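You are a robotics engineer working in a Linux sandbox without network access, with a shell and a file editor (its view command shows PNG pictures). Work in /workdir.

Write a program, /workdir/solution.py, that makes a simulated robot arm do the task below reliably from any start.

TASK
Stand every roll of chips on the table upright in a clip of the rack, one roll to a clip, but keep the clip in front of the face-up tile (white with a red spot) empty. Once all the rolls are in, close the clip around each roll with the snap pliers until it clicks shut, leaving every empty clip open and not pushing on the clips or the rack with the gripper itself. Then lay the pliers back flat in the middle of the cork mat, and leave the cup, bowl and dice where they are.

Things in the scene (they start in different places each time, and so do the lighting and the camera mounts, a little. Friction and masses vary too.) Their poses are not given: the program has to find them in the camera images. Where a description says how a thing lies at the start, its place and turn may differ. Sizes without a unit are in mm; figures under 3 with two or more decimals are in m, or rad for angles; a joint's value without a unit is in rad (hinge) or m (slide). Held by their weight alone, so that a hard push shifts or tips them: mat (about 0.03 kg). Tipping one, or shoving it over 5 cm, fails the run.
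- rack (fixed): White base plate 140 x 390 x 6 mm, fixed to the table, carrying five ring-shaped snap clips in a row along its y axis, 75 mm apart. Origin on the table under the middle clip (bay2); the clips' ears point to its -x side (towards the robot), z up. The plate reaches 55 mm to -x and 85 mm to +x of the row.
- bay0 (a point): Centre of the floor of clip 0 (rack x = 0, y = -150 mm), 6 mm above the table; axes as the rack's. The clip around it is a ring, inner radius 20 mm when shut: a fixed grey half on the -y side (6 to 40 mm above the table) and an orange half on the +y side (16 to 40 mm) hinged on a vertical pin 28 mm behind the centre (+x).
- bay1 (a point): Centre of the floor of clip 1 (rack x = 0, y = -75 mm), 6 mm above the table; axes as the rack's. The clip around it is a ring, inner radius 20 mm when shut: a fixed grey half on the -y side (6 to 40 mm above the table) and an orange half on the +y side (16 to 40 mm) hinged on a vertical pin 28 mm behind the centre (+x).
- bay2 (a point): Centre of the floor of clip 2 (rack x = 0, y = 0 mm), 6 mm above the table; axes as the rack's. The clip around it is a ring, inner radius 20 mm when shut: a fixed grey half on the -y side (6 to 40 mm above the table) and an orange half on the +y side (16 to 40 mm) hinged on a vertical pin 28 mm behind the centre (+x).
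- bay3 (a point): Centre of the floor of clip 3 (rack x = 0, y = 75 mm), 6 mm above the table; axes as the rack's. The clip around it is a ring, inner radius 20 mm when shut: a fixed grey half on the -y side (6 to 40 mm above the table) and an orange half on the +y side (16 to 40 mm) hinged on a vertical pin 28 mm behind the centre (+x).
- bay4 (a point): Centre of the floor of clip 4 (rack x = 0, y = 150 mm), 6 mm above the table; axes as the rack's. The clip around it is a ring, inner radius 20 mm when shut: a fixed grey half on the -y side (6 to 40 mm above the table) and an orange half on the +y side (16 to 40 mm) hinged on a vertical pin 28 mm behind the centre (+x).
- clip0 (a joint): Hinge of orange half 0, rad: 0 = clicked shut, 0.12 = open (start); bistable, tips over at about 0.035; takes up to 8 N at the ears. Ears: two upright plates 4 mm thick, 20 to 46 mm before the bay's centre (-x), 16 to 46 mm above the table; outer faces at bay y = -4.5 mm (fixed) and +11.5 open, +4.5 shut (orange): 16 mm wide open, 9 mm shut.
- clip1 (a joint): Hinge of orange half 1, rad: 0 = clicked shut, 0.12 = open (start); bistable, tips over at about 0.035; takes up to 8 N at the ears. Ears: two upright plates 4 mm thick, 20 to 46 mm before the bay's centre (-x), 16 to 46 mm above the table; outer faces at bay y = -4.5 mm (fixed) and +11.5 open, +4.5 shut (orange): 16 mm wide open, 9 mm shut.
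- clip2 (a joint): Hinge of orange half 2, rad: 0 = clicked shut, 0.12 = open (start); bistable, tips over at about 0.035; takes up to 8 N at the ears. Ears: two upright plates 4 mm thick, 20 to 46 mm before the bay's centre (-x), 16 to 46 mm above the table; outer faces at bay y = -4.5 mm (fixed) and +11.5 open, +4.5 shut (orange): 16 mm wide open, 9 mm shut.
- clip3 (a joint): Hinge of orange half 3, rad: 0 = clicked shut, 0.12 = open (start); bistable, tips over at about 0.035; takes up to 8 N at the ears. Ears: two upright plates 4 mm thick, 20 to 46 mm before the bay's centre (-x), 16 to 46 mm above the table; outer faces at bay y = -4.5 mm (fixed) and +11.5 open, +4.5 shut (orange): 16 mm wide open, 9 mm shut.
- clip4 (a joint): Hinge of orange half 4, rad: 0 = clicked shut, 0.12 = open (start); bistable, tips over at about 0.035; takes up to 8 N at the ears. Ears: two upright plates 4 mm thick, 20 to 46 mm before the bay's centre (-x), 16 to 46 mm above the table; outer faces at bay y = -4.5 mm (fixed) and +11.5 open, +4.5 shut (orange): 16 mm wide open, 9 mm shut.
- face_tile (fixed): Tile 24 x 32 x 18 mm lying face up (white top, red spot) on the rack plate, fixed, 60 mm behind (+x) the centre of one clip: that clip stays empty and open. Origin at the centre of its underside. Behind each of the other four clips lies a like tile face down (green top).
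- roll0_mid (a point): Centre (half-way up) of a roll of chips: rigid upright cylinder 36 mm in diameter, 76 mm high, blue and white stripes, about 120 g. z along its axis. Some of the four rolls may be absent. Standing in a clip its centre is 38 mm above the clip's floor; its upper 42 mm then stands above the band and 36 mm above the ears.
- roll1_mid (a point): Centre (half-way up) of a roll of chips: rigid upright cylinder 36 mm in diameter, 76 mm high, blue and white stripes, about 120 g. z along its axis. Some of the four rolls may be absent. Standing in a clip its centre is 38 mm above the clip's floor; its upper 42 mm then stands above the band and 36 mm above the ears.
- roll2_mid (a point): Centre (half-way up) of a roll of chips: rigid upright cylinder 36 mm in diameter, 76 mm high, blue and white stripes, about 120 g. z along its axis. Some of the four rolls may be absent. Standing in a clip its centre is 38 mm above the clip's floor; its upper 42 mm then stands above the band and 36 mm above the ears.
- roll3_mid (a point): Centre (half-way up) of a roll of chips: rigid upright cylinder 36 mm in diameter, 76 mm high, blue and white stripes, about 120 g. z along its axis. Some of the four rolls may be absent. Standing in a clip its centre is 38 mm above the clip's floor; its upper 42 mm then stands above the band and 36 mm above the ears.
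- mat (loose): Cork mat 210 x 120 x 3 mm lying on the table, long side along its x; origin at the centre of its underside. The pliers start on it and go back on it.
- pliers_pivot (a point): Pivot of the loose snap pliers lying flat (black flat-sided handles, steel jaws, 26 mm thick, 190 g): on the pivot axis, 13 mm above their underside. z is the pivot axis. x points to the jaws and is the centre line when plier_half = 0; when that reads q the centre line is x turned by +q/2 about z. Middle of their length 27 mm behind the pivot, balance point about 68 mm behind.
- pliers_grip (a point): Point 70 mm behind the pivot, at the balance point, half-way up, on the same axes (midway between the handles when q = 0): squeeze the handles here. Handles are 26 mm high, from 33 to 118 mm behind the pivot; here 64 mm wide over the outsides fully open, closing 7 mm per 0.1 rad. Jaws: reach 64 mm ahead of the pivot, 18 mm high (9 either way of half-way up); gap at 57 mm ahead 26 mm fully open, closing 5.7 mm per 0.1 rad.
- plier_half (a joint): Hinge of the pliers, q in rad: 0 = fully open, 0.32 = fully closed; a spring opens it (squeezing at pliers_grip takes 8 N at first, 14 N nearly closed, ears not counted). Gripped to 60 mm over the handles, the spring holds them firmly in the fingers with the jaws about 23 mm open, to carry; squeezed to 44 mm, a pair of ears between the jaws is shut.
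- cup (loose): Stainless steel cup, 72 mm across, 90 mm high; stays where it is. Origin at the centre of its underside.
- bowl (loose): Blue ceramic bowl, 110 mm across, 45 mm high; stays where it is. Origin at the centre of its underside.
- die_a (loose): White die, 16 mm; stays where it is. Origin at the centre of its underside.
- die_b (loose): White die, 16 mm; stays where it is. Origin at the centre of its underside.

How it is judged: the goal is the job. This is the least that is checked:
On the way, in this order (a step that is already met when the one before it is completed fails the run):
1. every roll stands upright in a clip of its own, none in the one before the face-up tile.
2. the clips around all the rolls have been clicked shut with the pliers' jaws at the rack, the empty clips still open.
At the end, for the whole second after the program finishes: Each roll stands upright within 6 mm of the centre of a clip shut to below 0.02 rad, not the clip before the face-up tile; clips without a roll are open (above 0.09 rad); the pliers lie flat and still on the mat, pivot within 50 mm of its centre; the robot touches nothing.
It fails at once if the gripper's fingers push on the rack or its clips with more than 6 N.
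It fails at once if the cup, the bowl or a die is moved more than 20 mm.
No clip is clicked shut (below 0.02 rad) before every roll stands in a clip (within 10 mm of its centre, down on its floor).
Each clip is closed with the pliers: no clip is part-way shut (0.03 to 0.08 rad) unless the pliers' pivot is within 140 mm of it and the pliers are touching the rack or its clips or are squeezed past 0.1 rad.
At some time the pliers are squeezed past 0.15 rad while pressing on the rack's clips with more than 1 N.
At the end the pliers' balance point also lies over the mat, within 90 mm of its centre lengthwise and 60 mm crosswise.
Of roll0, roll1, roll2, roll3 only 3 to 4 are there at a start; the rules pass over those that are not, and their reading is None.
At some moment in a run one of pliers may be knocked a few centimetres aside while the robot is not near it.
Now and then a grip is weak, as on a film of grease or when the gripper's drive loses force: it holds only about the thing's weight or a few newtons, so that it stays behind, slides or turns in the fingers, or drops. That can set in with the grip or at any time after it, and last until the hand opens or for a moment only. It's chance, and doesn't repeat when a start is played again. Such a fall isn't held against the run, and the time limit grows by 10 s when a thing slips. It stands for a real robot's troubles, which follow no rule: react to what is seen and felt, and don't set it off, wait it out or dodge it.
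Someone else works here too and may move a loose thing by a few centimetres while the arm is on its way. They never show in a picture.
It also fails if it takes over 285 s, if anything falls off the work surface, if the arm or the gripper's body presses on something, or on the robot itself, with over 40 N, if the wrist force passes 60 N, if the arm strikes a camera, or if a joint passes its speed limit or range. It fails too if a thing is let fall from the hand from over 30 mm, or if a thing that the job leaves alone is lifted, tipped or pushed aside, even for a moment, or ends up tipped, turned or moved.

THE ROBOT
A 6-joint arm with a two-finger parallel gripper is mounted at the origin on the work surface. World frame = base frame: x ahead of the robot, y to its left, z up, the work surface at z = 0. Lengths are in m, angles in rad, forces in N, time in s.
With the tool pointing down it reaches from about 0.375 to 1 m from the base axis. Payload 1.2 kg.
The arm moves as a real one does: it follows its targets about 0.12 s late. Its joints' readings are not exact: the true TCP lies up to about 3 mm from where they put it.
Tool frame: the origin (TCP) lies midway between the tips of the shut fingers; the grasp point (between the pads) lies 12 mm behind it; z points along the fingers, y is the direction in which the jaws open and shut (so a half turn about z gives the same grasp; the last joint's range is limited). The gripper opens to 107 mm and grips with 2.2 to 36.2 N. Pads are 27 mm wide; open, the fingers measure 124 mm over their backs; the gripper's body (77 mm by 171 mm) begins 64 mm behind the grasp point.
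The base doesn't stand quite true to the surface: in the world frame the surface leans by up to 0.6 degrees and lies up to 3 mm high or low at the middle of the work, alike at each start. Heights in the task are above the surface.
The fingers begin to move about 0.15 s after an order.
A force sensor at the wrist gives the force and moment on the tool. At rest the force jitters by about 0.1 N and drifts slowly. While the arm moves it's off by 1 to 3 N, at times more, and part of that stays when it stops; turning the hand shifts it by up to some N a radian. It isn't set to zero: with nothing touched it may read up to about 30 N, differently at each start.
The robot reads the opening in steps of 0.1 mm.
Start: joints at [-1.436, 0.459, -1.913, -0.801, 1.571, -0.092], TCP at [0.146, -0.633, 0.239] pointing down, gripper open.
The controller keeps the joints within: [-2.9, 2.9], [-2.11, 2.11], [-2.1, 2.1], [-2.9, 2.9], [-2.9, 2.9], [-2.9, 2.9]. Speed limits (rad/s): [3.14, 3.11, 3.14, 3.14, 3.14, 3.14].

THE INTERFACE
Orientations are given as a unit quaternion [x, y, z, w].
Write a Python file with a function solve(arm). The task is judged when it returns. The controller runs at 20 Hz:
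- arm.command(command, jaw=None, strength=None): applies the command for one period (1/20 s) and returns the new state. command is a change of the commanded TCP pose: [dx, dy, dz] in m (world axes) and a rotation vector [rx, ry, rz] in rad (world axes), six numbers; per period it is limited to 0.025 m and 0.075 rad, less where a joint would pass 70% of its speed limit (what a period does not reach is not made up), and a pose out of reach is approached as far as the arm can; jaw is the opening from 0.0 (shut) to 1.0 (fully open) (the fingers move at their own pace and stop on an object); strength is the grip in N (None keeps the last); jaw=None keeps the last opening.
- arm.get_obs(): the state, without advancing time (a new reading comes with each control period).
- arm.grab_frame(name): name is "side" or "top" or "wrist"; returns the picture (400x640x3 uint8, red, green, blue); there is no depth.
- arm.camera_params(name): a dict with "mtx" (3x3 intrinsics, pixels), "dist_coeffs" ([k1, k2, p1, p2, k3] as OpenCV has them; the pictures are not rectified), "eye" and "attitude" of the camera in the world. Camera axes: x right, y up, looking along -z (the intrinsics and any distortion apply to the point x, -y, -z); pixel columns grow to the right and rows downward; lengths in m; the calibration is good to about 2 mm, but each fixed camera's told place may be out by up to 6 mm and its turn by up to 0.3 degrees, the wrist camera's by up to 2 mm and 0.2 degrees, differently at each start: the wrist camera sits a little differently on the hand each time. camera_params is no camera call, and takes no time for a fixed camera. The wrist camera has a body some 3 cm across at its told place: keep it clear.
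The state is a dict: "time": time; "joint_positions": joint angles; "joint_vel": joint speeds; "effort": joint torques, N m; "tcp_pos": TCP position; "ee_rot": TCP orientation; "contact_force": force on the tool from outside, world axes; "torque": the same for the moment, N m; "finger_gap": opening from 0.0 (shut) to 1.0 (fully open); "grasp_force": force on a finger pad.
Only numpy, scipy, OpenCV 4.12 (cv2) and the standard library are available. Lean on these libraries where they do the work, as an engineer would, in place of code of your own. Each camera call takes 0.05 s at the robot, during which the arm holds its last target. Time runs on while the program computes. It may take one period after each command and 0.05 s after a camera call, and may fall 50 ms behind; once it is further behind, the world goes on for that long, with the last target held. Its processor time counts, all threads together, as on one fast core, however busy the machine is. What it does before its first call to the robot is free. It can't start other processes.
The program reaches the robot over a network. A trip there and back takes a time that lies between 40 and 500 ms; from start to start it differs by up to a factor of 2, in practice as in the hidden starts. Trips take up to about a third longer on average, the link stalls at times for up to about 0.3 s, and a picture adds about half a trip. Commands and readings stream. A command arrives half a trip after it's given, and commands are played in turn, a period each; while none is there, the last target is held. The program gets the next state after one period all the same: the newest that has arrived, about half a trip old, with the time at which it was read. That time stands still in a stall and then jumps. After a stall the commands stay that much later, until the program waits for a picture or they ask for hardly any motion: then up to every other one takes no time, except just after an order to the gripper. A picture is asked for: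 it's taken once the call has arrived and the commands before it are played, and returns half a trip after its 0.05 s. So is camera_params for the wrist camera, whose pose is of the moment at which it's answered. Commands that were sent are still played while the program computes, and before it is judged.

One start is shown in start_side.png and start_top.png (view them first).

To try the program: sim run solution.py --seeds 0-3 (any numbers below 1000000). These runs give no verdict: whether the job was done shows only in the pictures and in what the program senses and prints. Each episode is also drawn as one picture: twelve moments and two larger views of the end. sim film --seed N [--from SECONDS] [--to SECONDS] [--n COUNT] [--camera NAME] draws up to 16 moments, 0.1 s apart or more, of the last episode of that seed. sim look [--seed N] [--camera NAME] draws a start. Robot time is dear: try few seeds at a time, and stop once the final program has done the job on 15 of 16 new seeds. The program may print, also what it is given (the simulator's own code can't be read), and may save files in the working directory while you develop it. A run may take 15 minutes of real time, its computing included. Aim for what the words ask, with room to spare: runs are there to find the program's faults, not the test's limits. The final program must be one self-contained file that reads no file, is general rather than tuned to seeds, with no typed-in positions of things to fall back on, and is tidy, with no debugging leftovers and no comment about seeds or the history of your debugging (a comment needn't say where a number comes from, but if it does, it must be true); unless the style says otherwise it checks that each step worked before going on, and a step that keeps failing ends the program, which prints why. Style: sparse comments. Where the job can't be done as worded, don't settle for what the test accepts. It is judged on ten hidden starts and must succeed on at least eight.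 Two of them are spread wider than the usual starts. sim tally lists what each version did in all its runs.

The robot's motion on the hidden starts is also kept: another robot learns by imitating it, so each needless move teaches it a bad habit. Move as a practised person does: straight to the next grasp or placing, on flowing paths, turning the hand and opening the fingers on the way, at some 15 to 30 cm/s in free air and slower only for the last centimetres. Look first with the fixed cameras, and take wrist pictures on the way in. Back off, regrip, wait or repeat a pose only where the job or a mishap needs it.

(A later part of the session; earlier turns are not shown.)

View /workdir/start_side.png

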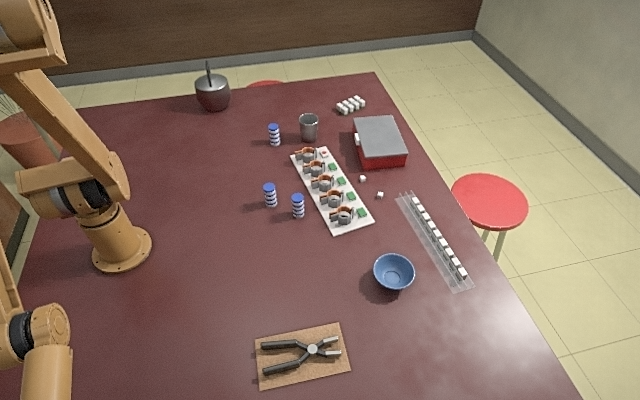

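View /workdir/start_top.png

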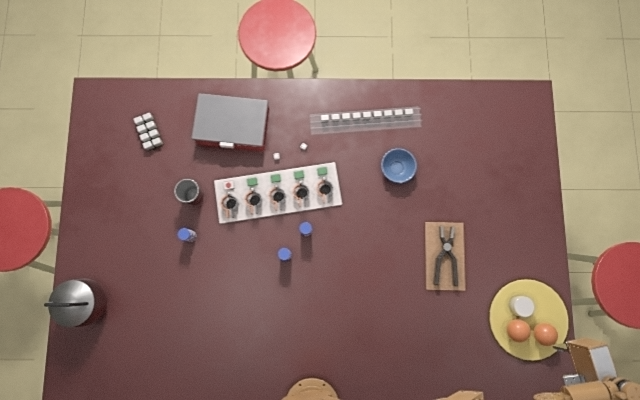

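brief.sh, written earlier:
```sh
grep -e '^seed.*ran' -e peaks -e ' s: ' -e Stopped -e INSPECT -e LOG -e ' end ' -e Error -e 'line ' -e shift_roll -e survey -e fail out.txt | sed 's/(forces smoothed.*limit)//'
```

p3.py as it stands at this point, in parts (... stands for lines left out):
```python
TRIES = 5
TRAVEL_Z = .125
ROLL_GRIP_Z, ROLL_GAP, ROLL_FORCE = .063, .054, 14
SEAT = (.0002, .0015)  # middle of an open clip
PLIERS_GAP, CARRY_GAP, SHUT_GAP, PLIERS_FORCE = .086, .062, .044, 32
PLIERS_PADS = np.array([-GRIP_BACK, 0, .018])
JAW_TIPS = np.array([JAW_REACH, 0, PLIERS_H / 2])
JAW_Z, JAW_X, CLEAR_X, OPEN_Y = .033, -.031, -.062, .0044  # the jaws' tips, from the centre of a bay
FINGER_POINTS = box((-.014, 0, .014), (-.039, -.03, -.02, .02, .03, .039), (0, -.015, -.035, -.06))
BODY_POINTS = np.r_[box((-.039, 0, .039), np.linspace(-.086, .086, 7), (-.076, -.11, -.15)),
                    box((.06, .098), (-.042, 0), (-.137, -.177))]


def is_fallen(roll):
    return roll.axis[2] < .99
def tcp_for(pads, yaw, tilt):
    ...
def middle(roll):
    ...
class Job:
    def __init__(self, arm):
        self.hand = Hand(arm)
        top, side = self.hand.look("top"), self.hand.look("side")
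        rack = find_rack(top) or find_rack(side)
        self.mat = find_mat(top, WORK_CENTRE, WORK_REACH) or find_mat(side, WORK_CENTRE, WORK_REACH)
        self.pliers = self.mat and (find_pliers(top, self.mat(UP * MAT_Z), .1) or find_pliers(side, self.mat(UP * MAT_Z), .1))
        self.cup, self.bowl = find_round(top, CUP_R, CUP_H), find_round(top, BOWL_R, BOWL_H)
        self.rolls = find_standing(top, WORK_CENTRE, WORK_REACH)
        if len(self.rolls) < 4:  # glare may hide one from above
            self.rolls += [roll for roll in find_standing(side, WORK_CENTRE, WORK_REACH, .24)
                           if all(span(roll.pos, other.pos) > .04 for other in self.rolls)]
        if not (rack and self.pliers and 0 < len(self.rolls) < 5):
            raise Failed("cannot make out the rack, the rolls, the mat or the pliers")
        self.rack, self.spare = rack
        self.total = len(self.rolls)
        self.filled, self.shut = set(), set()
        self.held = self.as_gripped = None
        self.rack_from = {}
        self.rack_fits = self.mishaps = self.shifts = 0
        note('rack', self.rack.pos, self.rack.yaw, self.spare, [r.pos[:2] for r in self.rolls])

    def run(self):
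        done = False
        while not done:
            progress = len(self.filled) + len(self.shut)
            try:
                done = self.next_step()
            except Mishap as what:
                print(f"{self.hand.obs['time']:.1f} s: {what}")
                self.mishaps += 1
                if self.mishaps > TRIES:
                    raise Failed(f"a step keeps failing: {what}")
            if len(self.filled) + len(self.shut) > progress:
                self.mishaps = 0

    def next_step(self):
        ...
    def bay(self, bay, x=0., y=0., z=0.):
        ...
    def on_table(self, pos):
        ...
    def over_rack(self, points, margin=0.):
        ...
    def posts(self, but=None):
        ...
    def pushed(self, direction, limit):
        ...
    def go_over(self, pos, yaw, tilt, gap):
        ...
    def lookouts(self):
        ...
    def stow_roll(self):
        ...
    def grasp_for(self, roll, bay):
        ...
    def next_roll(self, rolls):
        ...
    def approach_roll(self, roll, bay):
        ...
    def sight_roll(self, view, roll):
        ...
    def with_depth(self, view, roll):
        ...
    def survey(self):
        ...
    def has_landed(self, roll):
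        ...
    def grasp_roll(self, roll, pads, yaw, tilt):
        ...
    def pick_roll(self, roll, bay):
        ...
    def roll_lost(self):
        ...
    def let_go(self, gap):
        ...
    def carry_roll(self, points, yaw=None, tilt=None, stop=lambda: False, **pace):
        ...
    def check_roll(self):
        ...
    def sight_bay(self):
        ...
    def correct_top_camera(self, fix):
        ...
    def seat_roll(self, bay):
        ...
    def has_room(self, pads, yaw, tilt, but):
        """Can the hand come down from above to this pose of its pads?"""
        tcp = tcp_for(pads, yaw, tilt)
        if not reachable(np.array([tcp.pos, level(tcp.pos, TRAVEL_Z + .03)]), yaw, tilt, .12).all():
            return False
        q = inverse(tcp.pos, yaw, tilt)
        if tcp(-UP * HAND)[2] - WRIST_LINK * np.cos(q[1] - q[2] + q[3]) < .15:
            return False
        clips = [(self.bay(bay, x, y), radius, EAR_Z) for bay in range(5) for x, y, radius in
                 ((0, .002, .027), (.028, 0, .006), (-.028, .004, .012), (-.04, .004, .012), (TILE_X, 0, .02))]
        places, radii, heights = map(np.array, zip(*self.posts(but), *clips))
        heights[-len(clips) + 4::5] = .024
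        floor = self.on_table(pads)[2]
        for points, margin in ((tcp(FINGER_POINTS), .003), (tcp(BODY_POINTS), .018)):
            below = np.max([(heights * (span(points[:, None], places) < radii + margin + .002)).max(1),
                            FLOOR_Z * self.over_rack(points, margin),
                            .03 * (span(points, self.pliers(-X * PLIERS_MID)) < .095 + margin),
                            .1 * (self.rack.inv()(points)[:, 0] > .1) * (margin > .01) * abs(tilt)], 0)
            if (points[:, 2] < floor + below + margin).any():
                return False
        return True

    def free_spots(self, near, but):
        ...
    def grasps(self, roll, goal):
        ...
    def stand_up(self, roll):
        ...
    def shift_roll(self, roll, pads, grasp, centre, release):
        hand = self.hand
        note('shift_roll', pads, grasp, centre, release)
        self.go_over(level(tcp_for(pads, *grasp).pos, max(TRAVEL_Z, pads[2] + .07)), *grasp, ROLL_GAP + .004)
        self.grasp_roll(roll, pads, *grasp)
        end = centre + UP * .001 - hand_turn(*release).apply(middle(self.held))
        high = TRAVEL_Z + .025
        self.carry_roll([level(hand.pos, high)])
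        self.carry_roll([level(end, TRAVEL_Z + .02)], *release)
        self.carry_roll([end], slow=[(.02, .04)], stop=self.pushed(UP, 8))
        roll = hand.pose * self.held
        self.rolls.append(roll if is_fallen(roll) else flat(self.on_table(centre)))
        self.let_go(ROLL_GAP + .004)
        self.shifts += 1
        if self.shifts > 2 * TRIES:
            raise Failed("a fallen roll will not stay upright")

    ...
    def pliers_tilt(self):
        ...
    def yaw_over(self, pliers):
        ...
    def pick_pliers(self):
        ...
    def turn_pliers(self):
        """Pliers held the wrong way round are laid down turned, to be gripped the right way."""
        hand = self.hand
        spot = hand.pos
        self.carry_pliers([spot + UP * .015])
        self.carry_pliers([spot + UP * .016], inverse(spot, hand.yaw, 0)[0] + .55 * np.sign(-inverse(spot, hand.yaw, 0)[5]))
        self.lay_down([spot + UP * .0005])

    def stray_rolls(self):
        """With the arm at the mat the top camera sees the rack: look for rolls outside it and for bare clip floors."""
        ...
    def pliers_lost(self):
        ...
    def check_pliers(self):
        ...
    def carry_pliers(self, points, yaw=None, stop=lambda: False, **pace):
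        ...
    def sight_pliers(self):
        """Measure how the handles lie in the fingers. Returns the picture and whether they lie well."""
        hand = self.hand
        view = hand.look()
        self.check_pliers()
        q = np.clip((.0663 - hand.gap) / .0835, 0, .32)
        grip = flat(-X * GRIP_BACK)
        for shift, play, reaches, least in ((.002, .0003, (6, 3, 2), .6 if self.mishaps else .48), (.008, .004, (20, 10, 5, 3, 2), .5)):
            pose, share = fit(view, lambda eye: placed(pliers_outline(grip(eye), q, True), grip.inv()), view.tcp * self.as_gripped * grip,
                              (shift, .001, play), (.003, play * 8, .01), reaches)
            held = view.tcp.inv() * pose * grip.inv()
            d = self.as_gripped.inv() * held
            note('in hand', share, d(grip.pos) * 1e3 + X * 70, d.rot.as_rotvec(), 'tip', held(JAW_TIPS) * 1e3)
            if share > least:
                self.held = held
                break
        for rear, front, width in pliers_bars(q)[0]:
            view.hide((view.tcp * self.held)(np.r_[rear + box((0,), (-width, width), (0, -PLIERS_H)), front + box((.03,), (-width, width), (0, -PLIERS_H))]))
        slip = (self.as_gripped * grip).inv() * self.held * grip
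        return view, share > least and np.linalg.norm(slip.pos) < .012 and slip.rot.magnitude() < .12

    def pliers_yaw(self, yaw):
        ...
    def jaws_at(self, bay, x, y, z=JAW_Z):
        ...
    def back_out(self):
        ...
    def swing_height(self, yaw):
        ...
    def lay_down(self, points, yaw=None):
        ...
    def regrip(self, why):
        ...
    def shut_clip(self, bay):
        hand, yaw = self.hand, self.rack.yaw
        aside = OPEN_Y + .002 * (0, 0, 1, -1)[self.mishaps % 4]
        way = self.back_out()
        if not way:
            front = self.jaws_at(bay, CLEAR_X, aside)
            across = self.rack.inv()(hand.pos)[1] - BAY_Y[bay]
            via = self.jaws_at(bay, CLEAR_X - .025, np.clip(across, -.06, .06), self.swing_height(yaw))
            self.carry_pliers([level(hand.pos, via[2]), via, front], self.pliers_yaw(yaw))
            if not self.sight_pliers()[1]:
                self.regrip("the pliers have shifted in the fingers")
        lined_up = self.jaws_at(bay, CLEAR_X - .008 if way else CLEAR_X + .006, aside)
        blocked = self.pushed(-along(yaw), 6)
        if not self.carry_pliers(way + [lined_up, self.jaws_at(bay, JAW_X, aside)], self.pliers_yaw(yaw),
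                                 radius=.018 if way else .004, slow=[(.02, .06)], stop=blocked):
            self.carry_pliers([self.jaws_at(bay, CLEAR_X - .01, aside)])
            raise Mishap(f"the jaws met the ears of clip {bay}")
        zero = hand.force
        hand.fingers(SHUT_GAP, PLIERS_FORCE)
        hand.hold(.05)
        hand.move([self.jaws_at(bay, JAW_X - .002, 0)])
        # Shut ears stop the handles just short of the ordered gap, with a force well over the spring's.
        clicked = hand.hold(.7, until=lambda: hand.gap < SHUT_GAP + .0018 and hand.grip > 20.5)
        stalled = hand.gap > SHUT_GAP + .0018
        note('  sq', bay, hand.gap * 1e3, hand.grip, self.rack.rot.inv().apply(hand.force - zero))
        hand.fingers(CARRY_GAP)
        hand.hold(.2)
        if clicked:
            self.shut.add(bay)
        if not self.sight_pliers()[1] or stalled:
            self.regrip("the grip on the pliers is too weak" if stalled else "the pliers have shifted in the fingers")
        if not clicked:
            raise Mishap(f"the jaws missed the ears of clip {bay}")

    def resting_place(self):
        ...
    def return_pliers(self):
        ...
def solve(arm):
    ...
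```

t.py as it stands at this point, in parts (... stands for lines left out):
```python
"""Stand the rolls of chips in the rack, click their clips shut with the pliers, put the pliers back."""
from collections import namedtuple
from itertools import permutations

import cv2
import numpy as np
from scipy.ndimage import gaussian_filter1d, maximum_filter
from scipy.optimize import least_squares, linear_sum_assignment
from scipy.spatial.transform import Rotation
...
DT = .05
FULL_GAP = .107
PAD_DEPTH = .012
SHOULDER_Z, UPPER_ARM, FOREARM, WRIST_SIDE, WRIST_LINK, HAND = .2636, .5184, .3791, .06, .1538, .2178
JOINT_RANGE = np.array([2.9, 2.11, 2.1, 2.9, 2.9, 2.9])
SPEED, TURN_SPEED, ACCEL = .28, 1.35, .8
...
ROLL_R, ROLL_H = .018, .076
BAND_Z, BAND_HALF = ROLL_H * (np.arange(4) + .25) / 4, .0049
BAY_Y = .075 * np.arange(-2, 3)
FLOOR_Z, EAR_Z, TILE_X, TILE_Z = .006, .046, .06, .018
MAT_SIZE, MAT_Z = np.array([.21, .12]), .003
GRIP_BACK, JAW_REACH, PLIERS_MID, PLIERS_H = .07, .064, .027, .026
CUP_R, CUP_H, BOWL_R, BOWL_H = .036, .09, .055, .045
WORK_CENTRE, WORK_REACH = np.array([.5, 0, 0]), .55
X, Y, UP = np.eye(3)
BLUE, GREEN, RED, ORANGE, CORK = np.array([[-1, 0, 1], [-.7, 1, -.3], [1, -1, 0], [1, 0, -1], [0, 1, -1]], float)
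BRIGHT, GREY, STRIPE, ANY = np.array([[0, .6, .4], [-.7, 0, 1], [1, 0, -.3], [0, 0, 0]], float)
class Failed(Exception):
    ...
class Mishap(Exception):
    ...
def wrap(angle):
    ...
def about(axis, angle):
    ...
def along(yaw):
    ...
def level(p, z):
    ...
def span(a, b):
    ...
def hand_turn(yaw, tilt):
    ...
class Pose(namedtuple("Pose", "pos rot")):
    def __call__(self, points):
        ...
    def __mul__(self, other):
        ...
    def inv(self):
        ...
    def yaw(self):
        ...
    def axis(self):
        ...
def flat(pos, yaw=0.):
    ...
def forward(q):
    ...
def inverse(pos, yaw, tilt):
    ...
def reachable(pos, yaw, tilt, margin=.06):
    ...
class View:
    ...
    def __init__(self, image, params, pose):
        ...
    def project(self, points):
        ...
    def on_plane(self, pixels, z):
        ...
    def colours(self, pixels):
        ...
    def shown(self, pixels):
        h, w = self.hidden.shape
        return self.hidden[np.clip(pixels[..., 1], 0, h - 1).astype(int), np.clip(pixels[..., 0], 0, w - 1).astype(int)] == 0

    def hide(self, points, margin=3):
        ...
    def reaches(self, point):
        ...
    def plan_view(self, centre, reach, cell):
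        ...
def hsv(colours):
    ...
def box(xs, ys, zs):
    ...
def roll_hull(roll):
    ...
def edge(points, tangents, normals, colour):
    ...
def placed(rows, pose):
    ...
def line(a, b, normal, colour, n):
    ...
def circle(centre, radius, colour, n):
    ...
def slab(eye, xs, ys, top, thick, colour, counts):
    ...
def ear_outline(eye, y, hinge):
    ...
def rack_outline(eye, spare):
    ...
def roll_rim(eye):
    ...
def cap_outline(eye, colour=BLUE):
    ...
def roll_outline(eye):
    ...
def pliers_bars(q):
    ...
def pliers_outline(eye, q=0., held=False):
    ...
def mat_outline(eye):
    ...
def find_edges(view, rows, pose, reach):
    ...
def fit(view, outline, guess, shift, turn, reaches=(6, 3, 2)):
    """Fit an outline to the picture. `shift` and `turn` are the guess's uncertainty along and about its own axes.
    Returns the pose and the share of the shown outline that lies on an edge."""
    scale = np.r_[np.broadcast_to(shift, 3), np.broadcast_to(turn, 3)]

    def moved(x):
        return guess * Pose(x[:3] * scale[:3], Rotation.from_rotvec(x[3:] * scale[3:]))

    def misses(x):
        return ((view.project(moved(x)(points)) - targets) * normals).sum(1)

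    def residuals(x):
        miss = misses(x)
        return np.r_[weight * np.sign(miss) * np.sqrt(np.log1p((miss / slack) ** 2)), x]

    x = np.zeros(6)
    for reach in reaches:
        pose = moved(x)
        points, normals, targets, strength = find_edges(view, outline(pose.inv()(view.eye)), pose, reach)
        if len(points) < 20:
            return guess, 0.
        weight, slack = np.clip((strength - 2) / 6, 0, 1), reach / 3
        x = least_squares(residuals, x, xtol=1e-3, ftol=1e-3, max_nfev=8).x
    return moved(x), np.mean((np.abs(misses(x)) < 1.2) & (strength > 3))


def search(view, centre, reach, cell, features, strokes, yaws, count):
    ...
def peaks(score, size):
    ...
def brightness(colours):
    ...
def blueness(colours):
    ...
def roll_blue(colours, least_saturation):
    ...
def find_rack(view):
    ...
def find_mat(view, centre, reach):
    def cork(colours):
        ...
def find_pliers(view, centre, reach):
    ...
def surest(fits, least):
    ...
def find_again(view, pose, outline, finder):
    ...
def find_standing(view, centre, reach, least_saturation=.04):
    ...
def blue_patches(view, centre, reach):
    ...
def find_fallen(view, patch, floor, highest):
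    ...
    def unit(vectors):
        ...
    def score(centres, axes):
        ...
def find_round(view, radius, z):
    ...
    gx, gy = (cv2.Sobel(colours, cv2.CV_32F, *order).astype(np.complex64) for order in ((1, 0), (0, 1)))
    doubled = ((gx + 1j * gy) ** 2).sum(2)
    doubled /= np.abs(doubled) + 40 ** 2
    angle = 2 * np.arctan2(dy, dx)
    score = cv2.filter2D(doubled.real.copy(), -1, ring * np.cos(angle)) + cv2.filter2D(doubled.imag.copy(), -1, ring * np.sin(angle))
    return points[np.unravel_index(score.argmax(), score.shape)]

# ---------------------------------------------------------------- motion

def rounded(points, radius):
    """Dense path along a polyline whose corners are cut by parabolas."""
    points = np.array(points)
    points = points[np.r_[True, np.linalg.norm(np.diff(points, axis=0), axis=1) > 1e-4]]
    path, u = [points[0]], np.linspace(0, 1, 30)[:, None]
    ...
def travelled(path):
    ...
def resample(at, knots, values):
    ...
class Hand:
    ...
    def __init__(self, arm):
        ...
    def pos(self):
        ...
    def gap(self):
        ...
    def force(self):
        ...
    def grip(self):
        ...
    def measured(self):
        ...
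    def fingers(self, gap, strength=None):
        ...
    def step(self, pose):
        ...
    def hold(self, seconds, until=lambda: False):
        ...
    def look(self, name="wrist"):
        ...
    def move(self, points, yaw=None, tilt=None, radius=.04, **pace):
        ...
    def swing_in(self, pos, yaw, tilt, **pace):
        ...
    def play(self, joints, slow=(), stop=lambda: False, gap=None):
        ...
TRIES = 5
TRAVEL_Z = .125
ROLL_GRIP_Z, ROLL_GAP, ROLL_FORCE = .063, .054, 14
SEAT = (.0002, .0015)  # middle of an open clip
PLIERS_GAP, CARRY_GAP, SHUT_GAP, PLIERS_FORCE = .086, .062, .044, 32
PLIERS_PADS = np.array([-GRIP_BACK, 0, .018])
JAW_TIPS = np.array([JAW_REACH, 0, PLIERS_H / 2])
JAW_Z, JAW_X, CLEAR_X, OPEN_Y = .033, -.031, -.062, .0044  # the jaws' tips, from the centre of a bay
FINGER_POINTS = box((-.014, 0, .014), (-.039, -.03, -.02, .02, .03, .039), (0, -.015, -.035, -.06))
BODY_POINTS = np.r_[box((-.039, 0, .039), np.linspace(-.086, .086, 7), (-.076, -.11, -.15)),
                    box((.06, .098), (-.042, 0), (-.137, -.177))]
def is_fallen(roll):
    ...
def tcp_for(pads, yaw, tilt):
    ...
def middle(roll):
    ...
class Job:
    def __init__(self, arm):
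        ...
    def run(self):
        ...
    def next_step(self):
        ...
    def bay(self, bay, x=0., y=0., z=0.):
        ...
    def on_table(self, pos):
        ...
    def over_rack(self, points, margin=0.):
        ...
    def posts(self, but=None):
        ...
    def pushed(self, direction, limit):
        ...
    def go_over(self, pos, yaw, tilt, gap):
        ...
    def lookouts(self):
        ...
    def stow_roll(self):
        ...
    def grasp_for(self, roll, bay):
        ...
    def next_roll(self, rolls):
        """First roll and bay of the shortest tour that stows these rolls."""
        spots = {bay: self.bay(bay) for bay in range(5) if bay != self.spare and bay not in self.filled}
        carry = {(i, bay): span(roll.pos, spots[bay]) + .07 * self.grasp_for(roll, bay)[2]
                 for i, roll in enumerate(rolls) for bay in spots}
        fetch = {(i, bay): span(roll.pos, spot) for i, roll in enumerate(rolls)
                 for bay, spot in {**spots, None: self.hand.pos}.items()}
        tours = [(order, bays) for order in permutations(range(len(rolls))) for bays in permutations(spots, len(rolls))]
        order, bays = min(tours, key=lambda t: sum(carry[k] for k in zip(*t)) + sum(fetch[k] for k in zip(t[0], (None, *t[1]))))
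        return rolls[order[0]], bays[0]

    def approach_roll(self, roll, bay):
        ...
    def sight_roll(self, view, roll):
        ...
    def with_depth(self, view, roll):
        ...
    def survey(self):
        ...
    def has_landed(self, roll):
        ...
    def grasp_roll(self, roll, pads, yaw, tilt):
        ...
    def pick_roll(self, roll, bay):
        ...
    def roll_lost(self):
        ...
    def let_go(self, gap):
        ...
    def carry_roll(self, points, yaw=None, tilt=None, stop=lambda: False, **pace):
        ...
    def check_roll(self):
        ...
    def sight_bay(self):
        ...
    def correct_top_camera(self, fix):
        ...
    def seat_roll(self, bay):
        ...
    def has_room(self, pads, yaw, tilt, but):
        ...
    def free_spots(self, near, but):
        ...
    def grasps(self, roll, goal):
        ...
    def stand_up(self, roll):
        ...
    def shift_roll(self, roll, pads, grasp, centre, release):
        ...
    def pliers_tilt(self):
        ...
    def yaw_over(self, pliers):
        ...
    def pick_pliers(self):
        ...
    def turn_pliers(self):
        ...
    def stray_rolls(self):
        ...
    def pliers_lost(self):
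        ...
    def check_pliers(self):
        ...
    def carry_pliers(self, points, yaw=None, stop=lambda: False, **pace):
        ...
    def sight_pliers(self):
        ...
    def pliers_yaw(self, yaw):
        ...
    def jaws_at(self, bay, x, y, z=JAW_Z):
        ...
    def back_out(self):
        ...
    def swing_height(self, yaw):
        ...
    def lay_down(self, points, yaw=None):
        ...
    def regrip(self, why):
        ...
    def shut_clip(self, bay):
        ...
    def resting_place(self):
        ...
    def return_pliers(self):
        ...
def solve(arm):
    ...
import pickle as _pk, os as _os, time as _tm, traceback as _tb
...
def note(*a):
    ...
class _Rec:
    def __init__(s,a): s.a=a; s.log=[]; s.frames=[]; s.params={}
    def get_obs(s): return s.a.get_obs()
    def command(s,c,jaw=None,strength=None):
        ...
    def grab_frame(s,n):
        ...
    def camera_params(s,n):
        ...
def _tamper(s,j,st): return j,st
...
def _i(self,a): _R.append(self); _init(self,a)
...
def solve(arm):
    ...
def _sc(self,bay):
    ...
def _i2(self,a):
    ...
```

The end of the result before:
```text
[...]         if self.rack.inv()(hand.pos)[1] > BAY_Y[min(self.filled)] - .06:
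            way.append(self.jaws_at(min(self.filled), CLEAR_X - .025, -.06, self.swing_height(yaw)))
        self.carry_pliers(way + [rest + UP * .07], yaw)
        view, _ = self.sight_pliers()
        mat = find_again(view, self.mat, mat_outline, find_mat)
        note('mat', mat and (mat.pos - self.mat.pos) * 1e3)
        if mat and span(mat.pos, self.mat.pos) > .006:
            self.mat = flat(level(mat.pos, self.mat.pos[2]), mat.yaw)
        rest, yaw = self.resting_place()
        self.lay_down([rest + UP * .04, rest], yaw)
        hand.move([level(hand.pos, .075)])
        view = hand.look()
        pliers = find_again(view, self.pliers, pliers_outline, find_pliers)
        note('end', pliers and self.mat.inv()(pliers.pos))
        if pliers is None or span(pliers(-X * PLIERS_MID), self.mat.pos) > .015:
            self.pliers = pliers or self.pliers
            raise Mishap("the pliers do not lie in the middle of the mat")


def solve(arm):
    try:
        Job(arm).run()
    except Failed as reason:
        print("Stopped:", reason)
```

```bash
cd /workdir && cat > build.py <<'EOF'
import re
s = open('p1.py').read() + open('p2.py').read() + open('p3.py').read()
s = ''.join(l for l in s.splitlines(True) if not re.match(r'\s*note\(', l))
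def rep(a, b, n=1):
    global s
    assert s.count(a) == n, (s.count(a), a)
    s = s.replace(a, b)
rep("            d = self.as_gripped.inv() * held\n", "")
rep("        zero = hand.force\n        hand.fingers(SHUT_GAP", "        hand.fingers(SHUT_GAP")
rep('''        clips = [(self.bay(bay, x, y), radius, EAR_Z) for bay in range(5) for x, y, radius in
                 ((0, .002, .027), (.028, 0, .006), (-.028, .004, .012), (-.04, .004, .012), (TILE_X, 0, .02))]
''', '''        clips = [(self.bay(bay, x, y), radius, height) for bay in range(5) for x, y, radius, height in CLIP_POSTS]
''')
rep("        heights[-len(clips) + 4::5] = .024\n", "")
rep("FINGER_POINTS =", '''CLIP_POSTS = ((0, .002, .027, EAR_Z), (.028, 0, .006, EAR_Z), (-.028, .004, .012, EAR_Z), (-.04, .004, .012, EAR_Z),
              (TILE_X, 0, .02, FLOOR_Z + TILE_Z))  # ring, hinge, ears and tile as (x, y, radius, height)
FINGER_POINTS =''')
rep("self.rack_fits = self.mishaps = self.shifts = 0", "self.rack_fits = self.mishaps = self.shifts = self.misses = 0")
rep("(0, 0, 1, -1)[self.mishaps % 4]", "(0, 0, 1, -1)[self.misses % 4]")
rep('''            raise Mishap(f"the jaws met''', '''            self.misses += 1
            raise Mishap(f"the jaws met''')
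rep('''            raise Mishap(f"the jaws missed''', '''            self.misses += 1
            raise Mishap(f"the jaws missed''')
rep("            self.shut.add(bay)\n", "            self.shut.add(bay)\n            self.misses = 0\n")
rep('''        self.shifts += 1
        if self.shifts > 2 * TRIES:
            raise Failed("a fallen roll will not stay upright")
''', '''        self.count_shift("a fallen roll will not stay upright")

    def count_shift(self, complaint):
        self.shifts += 1
        if self.shifts > 2 * TRIES:
            raise Failed(complaint)
''')
rep('''        spot = hand.pos
        self.carry_pliers([spot + UP * .015])
        self.carry_pliers([spot + UP * .016], inverse(spot, hand.yaw, 0)[0] + .55 * np.sign(-inverse(spot, hand.yaw, 0)[5]))
        self.lay_down([spot + UP * .0005])
''', '''        spot = hand.pos
        q = inverse(spot, hand.yaw, 0)
        self.carry_pliers([spot + UP * .015])
        self.carry_pliers([spot + UP * .016], q[0] - .55 * np.sign(q[5]))
        self.lay_down([spot + UP * .0005])
        self.count_shift("the pliers cannot be turned round")
''')
rep('''            if len(self.filled) + len(self.shut) > progress:
                self.mishaps = 0
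''', '''            if len(self.filled) + len(self.shut) > progress:
                self.mishaps = 0
        print(f"Done: rolls shut in clips {sorted(self.shut)}, face-up tile behind clip {self.spare}, pliers on the mat.")
''')
open('solution.py', 'w').write(s)
EOF
python3 build.py && python3 -m pyflakes solution.py; awk 'length>120{print FILENAME":"NR": "$0}' solution.py; wc -l solution.py
python3 - <<'EOF'
import re,ast
s=open('/workdir/solution.py').read()
t=ast.parse(s)
names=set()
for n in ast.walk(t):
    if isinstance(n,ast.Name): names.add(n.id)
    if isinstance(n,(ast.FunctionDef,ast.ClassDef)): names.add(n.name)
    if isinstance(n,ast.Attribute): names.add(n.attr) if isinstance(n.value,ast.Name) and n.value.id=='self' else None
    if isinstance(n,ast.alias): names.add(n.asname or n.name)
print([n for n in names if len(re.findall(r'\b'+n+r'\b',s))==1])
EOF
```

```text
solution.py:158:         return self.hidden[np.clip(pixels[..., 1], 0, h - 1).astype(int), np.clip(pixels[..., 0], 0, w - 1).astype(int)] == 0
solution.py:265:                 parts.append(line(normal * ROLL_R + UP * (z - .003), normal * ROLL_R + UP * (z + .003), normal, BLUE, 4))
solution.py:283:     for bars, thick, colour, counts in ((handles, .028 * held, ANY if held else GREY, (24, 8)), (jaws, 0, GREY, (10, 4))):
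solution.py:409:     fits = [fit(view, mat_outline, flat(pos - UP * MAT_Z, yaw), (.008, .008, .002), (.003, .003, .08), view.reaches(pos))
solution.py:446:     depth = cv2.distanceTransform((roll_blue(colours, least_saturation) & shown).astype(np.uint8), cv2.DIST_L2, 5) * cell
solution.py:471:     heights, around = (a.ravel()[:, None] for a in np.meshgrid((np.arange(8) - 3.5) * ROLL_H / 8, np.linspace(-1.1, 1.1, 5)))
solution.py:483:         end = centres + np.sign(endwise)[:, None, None] * axes * ROLL_H / 2 + .012 * np.hstack([side, -side, front, -front])
solution.py:485:         wall, end, beside = (cv2.remap(stripes, view.project(p).astype(np.float32), None, cv2.INTER_LINEAR) for p in (wall, end, beside))
solution.py:513:     score = cv2.filter2D(doubled.real.copy(), -1, ring * np.cos(angle)) + cv2.filter2D(doubled.imag.copy(), -1, ring * np.sin(angle))
solution.py:713:         self.pliers = self.mat and (find_pliers(top, self.mat(UP * MAT_Z), .1) or find_pliers(side, self.mat(UP * MAT_Z), .1))
solution.py:741:         print(f"Done: rolls shut in clips {sorted(self.shut)}, face-up tile behind clip {self.spare}, pliers on the mat.")
solution.py:831:         order, bays = min(tours, key=lambda t: sum(carry[k] for k in zip(*t)) + sum(fetch[k] for k in zip(t[0], (None, *t[1]))))
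solution.py:860:                     other = surest([fit(view, roll_outline, other, (.003, .003, .008), (.05, .05, 1e-4), (4, 2, 2))], .55)
solution.py:865:                 self.rolls = [pairs[i] if i and i in pairs and span(pairs[i].pos, r.pos) > .02 else r for i, r in enumerate(known)]
solution.py:903:                       for patch in blue_patches(view, WORK_CENTRE + UP * .03, WORK_REACH) if span(patch, self.bowl) > .02]
solution.py:974:             roll, share = max([(roll, share + .05)] + [fit(view, roll_outline, g, (.004, .002, .003), (.004, .06, 1e-4), (6, 3, 2))
solution.py:1124:             mat = span(hover, self.mat.pos) < .12 and find_again(view, flat(self.on_table(self.mat.pos), self.mat.yaw), mat_outline, find_mat)
solution.py:1129:                 self.pliers = next(filter(None, (find_pliers(v, WORK_CENTRE, .45) for v in self.lookouts())), self.pliers)
solution.py:1197:         for shift, play, reaches, least in ((.002, .0003, (6, 3, 2), .6 if self.mishaps else .48), (.008, .004, (20, 10, 5, 3, 2), .5)):
solution.py:1198:             pose, share = fit(view, lambda eye: placed(pliers_outline(grip(eye), q, True), grip.inv()), view.tcp * self.as_gripped * grip,
solution.py:1205:             view.hide((view.tcp * self.held)(np.r_[rear + box((0,), (-width, width), (0, -PLIERS_H)), front + box((.03,), (-width, width), (0, -PLIERS_H))]))
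solution.py:1281:         return pos - hand_turn(self.pliers_yaw(yaw), self.hand.tilt).apply(self.held(-X * GRIP_BACK)), self.pliers_yaw(yaw)
solution.py:1286:         way = [point - along(self.rack.yaw) * .02 + UP * .01 for point in self.back_out()] or [level(hand.pos, self.swing_height(yaw))]
1308 solution.py
['map', 'solve', '__mul__', '__call__', 'filter']
```

```bash
cd /workdir && cat > tidy.py <<'EOF'
s = open('solution.py').read()
def rep(a, b, n=1):
    global s
    assert s.count(a) == n, (s.count(a), a)
    s = s.replace(a, b)
rep('''        h, w = self.hidden.shape
        return self.hidden[np.clip(pixels[..., 1], 0, h - 1).astype(int), np.clip(pixels[..., 0], 0, w - 1).astype(int)] == 0
''', '''        inside = np.clip(pixels, 0, np.array(self.hidden.shape[::-1]) - 1).astype(int)
        return self.hidden[inside[..., 1], inside[..., 0]] == 0
''')
rep('''                parts.append(line(normal * ROLL_R + UP * (z - .003), normal * ROLL_R + UP * (z + .003), normal, BLUE, 4))
''', '''                stripe = normal * ROLL_R + UP * z
                parts.append(line(stripe - UP * .003, stripe + UP * .003, normal, BLUE, 4))
''')
rep('''    for bars, thick, colour, counts in ((handles, .028 * held, ANY if held else GREY, (24, 8)), (jaws, 0, GREY, (10, 4))):
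''', '''    for bars, thick, colour, counts in ((handles, .028 * held, ANY if held else GREY, (24, 8)),
                                        (jaws, 0, GREY, (10, 4))):
''')
rep('''    fits = [fit(view, mat_outline, flat(pos - UP * MAT_Z, yaw), (.008, .008, .002), (.003, .003, .08), view.reaches(pos))
            for pos, yaw in search(view, centre + UP * MAT_Z, reach, .006, cork, strokes, np.arange(-1.6, 1.6, .1), 3)]
    return surest(fits, .5)
''', '''    places = search(view, centre + UP * MAT_Z, reach, .006, cork, strokes, np.arange(-1.6, 1.6, .1), 3)
    return surest([fit(view, mat_outline, flat(pos - UP * MAT_Z, yaw),
                       (.008, .008, .002), (.003, .003, .08), view.reaches(pos)) for pos, yaw in places], .5)
''')
rep('''    depth = cv2.distanceTransform((roll_blue(colours, least_saturation) & shown).astype(np.uint8), cv2.DIST_L2, 5) * cell
''', '''    blue = roll_blue(colours, least_saturation) & shown
    depth = cv2.distanceTransform(blue.astype(np.uint8), cv2.DIST_L2, 5) * cell
''')
rep('''    heights, around = (a.ravel()[:, None] for a in np.meshgrid((np.arange(8) - 3.5) * ROLL_H / 8, np.linspace(-1.1, 1.1, 5)))
''', '''    heights = np.tile((np.arange(8) - 3.5) * ROLL_H / 8, 5)[:, None]
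    around = np.repeat(np.linspace(-1.1, 1.1, 5), 8)[:, None]
''')
rep('''        end = centres + np.sign(endwise)[:, None, None] * axes * ROLL_H / 2 + .012 * np.hstack([side, -side, front, -front])
''', '''        end = (centres + np.sign(endwise)[:, None, None] * axes * ROLL_H / 2
               + .012 * np.hstack([side, -side, front, -front]))
''')
rep('''        wall, end, beside = (cv2.remap(stripes, view.project(p).astype(np.float32), None, cv2.INTER_LINEAR) for p in (wall, end, beside))
''', '''        wall, end, beside = (cv2.remap(stripes, view.project(points).astype(np.float32), None, cv2.INTER_LINEAR)
                             for points in (wall, end, beside))
''')
rep('''    score = cv2.filter2D(doubled.real.copy(), -1, ring * np.cos(angle)) + cv2.filter2D(doubled.imag.copy(), -1, ring * np.sin(angle))
''', '''    score = (cv2.filter2D(doubled.real.copy(), -1, ring * np.cos(angle))
             + cv2.filter2D(doubled.imag.copy(), -1, ring * np.sin(angle)))
''')
rep('''        self.pliers = self.mat and (find_pliers(top, self.mat(UP * MAT_Z), .1) or find_pliers(side, self.mat(UP * MAT_Z), .1))
''', '''        self.pliers = self.mat and (find_pliers(top, self.mat(UP * MAT_Z), .1)
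                                    or find_pliers(side, self.mat(UP * MAT_Z), .1))
''')
rep('''print(f"Done: rolls shut in clips {sorted(self.shut)}, face-up tile behind clip {self.spare}, pliers on the mat.")''',
    '''print(f"Done: rolls shut in clips {sorted(self.shut)}, face-up tile behind clip {self.spare}.")''')
rep('''        tours = [(order, bays) for order in permutations(range(len(rolls))) for bays in permutations(spots, len(rolls))]
        order, bays = min(tours, key=lambda t: sum(carry[k] for k in zip(*t)) + sum(fetch[k] for k in zip(t[0], (None, *t[1]))))
''', '''
        def length(tour):
            order, bays = tour
            return sum(carry[i, bay] + fetch[i, last] for i, bay, last in zip(order, bays, (None, *bays)))

        order, bays = min(product(permutations(range(len(rolls))), permutations(spots, len(rolls))), key=length)
''')
rep("from itertools import permutations", "from itertools import permutations, product")
rep('''                    other = surest([fit(view, roll_outline, other, (.003, .003, .008), (.05, .05, 1e-4), (4, 2, 2))], .55)
''', '''                    leaning = fit(view, roll_outline, other, (.003, .003, .008), (.05, .05, 1e-4), (4, 2, 2))
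                    other = surest([leaning], .55)
''')
rep('''                self.rolls = [pairs[i] if i and i in pairs and span(pairs[i].pos, r.pos) > .02 else r for i, r in enumerate(known)]
''', '''                moved = {i: now for i, now in pairs.items() if i and span(now.pos, known[i].pos) > .02}
                self.rolls = [moved.get(i, other) for i, other in enumerate(known)]
''')
rep('''                      for patch in blue_patches(view, WORK_CENTRE + UP * .03, WORK_REACH) if span(patch, self.bowl) > .02]
''', '''                      for patch in blue_patches(view, WORK_CENTRE + UP * .03, WORK_REACH)
                      if span(patch, self.bowl) > .02]
''')
rep('''            roll, share = max([(roll, share + .05)] + [fit(view, roll_outline, g, (.004, .002, .003), (.004, .06, 1e-4), (6, 3, 2))
                                                       for g in slid], key=lambda f: f[1])
''', '''            fits = [fit(view, roll_outline, pose, (.004, .002, .003), (.004, .06, 1e-4)) for pose in slid]
            roll, share = max([(roll, share + .05), *fits], key=lambda f: f[1])
''')
rep('''            mat = span(hover, self.mat.pos) < .12 and find_again(view, flat(self.on_table(self.mat.pos), self.mat.yaw), mat_outline, find_mat)
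''', '''            mat = flat(self.on_table(self.mat.pos), self.mat.yaw)
            mat = find_again(view, mat, mat_outline, find_mat) if span(hover, mat.pos) < .12 else None
''')
rep('''                self.pliers = next(filter(None, (find_pliers(v, WORK_CENTRE, .45) for v in self.lookouts())), self.pliers)
''', '''                sightings = (find_pliers(top, WORK_CENTRE, .45) for top in self.lookouts())
                self.pliers = next(filter(None, sightings), self.pliers)
''')
rep('''        for shift, play, reaches, least in ((.002, .0003, (6, 3, 2), .6 if self.mishaps else .48), (.008, .004, (20, 10, 5, 3, 2), .5)):
            pose, share = fit(view, lambda eye: placed(pliers_outline(grip(eye), q, True), grip.inv()), view.tcp * self.as_gripped * grip,
                              (shift, .001, play), (.003, play * 8, .01), reaches)
''', '''        for shift, play, reaches, least in ((.002, .0003, (6, 3, 2), .6 if self.mishaps else .48),
                                            (.008, .004, (20, 10, 5, 3, 2), .5)):
            pose, share = fit(view, lambda eye: placed(pliers_outline(grip(eye), q, True), grip.inv()),
                              view.tcp * self.as_gripped * grip, (shift, .001, play), (.003, play * 8, .01), reaches)
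''')
rep('''            view.hide((view.tcp * self.held)(np.r_[rear + box((0,), (-width, width), (0, -PLIERS_H)), front + box((.03,), (-width, width), (0, -PLIERS_H))]))
''', '''            section = box([0], (-width, width), (0, -PLIERS_H))
            view.hide((view.tcp * self.held)(np.r_[rear + section, front + X * .03 + section]))
''')
rep('''        return pos - hand_turn(self.pliers_yaw(yaw), self.hand.tilt).apply(self.held(-X * GRIP_BACK)), self.pliers_yaw(yaw)
''', '''        heading = self.pliers_yaw(yaw)
        return pos - hand_turn(heading, self.hand.tilt).apply(self.held(-X * GRIP_BACK)), heading
''')
rep('''        way = [point - along(self.rack.yaw) * .02 + UP * .01 for point in self.back_out()] or [level(hand.pos, self.swing_height(yaw))]
''', '''        way = ([point - along(self.rack.yaw) * .02 + UP * .01 for point in self.back_out()]
               or [level(hand.pos, self.swing_height(yaw))])
''')
rep('''    """Fit an outline to the picture. `shift` and `turn` are the guess's uncertainty along and about its own axes.''',
    '''    """Fit an outline to the picture. `shift` and `turn` are the guess's uncertainty along and about its own axes.''')
rep('''# ---------------------------------------------------------------- motion''', '''# ---------------------------------------------------------------- motion''')
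open('solution.py', 'w').write(s)
EOF
python3 tidy.py && python3 -m pyflakes solution.py; awk 'length>120{print FILENAME":"NR": "$0}' solution.py; grep -n -B3 -A1 '^# -----' solution.py; python3 -m pycodestyle --max-line-length=120 solution.py 2>&1 | head
cat > run.sh <<'EOF'
cat solution.py rec.py $2 > t.py; sim run t.py --seeds $1 > out.txt; sh brief.sh
EOF
sh run.sh 200-202
```

```text
42-    """A step went wrong and can be tried again."""
43-
44-
45:# ---------------------------------------------------------------- geometry
46-
--
126-    return (np.abs(q) < JOINT_RANGE - margin).all(-1) & (q[..., 2] < -.5)
127-
128-
129:# ---------------------------------------------------------------- pictures
130-
--
520-             + cv2.filter2D(doubled.imag.copy(), -1, ring * np.sin(angle)))
521-    return points[np.unravel_index(score.argmax(), score.shape)]
522-
523:# ---------------------------------------------------------------- motion
524-
--
682-                return min(tick, index[-1] - 1e-3)
683-        return index[-1]
684-
685:# ---------------------------------------------------------------- the job
686-
python3.13: No module named pycodestyle
seed 200: ran (43.0 s, 0.76 s of it while the program computed)
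  peaks : {'wrist_N': 4.81, 'joint_speed': 0.36}
    INSPECT spare 1 total 3 [(0.13, []), (0.13, []), (0.0, [2.1]), (0.0, [2.6]), (0.01, [2.8])]
    LOG /workdir/d/r24576_8929.pkl
seed 201: ran (54.1 s, 1.07 s of it while the program computed)
  peaks : {'wrist_N': 6.32, 'joint_speed': 0.36}; upsets: ['pliers knocked at 50.8 s']
    INSPECT spare 0 total 4 [(0.13, []), (0.0, [1.3]), (0.0, [1.7]), (0.0, [2.2]), (0.0, [3.4])]
    LOG /workdir/d/r24582_8931.pkl
seed 202: ran (46.28 s, 1.23 s of it while the program computed)
  peaks : {'wrist_N': 3.76, 'joint_speed': 0.34}; upsets: ['pliers knocked at 18.4 s']
    INSPECT spare 2 total 3 [(0.14, []), (0.01, [0.5]), (0.12, []), (0.01, [1.6]), (0.01, [3.2])]
    LOG /workdir/d/r24576_8930.pkl
```

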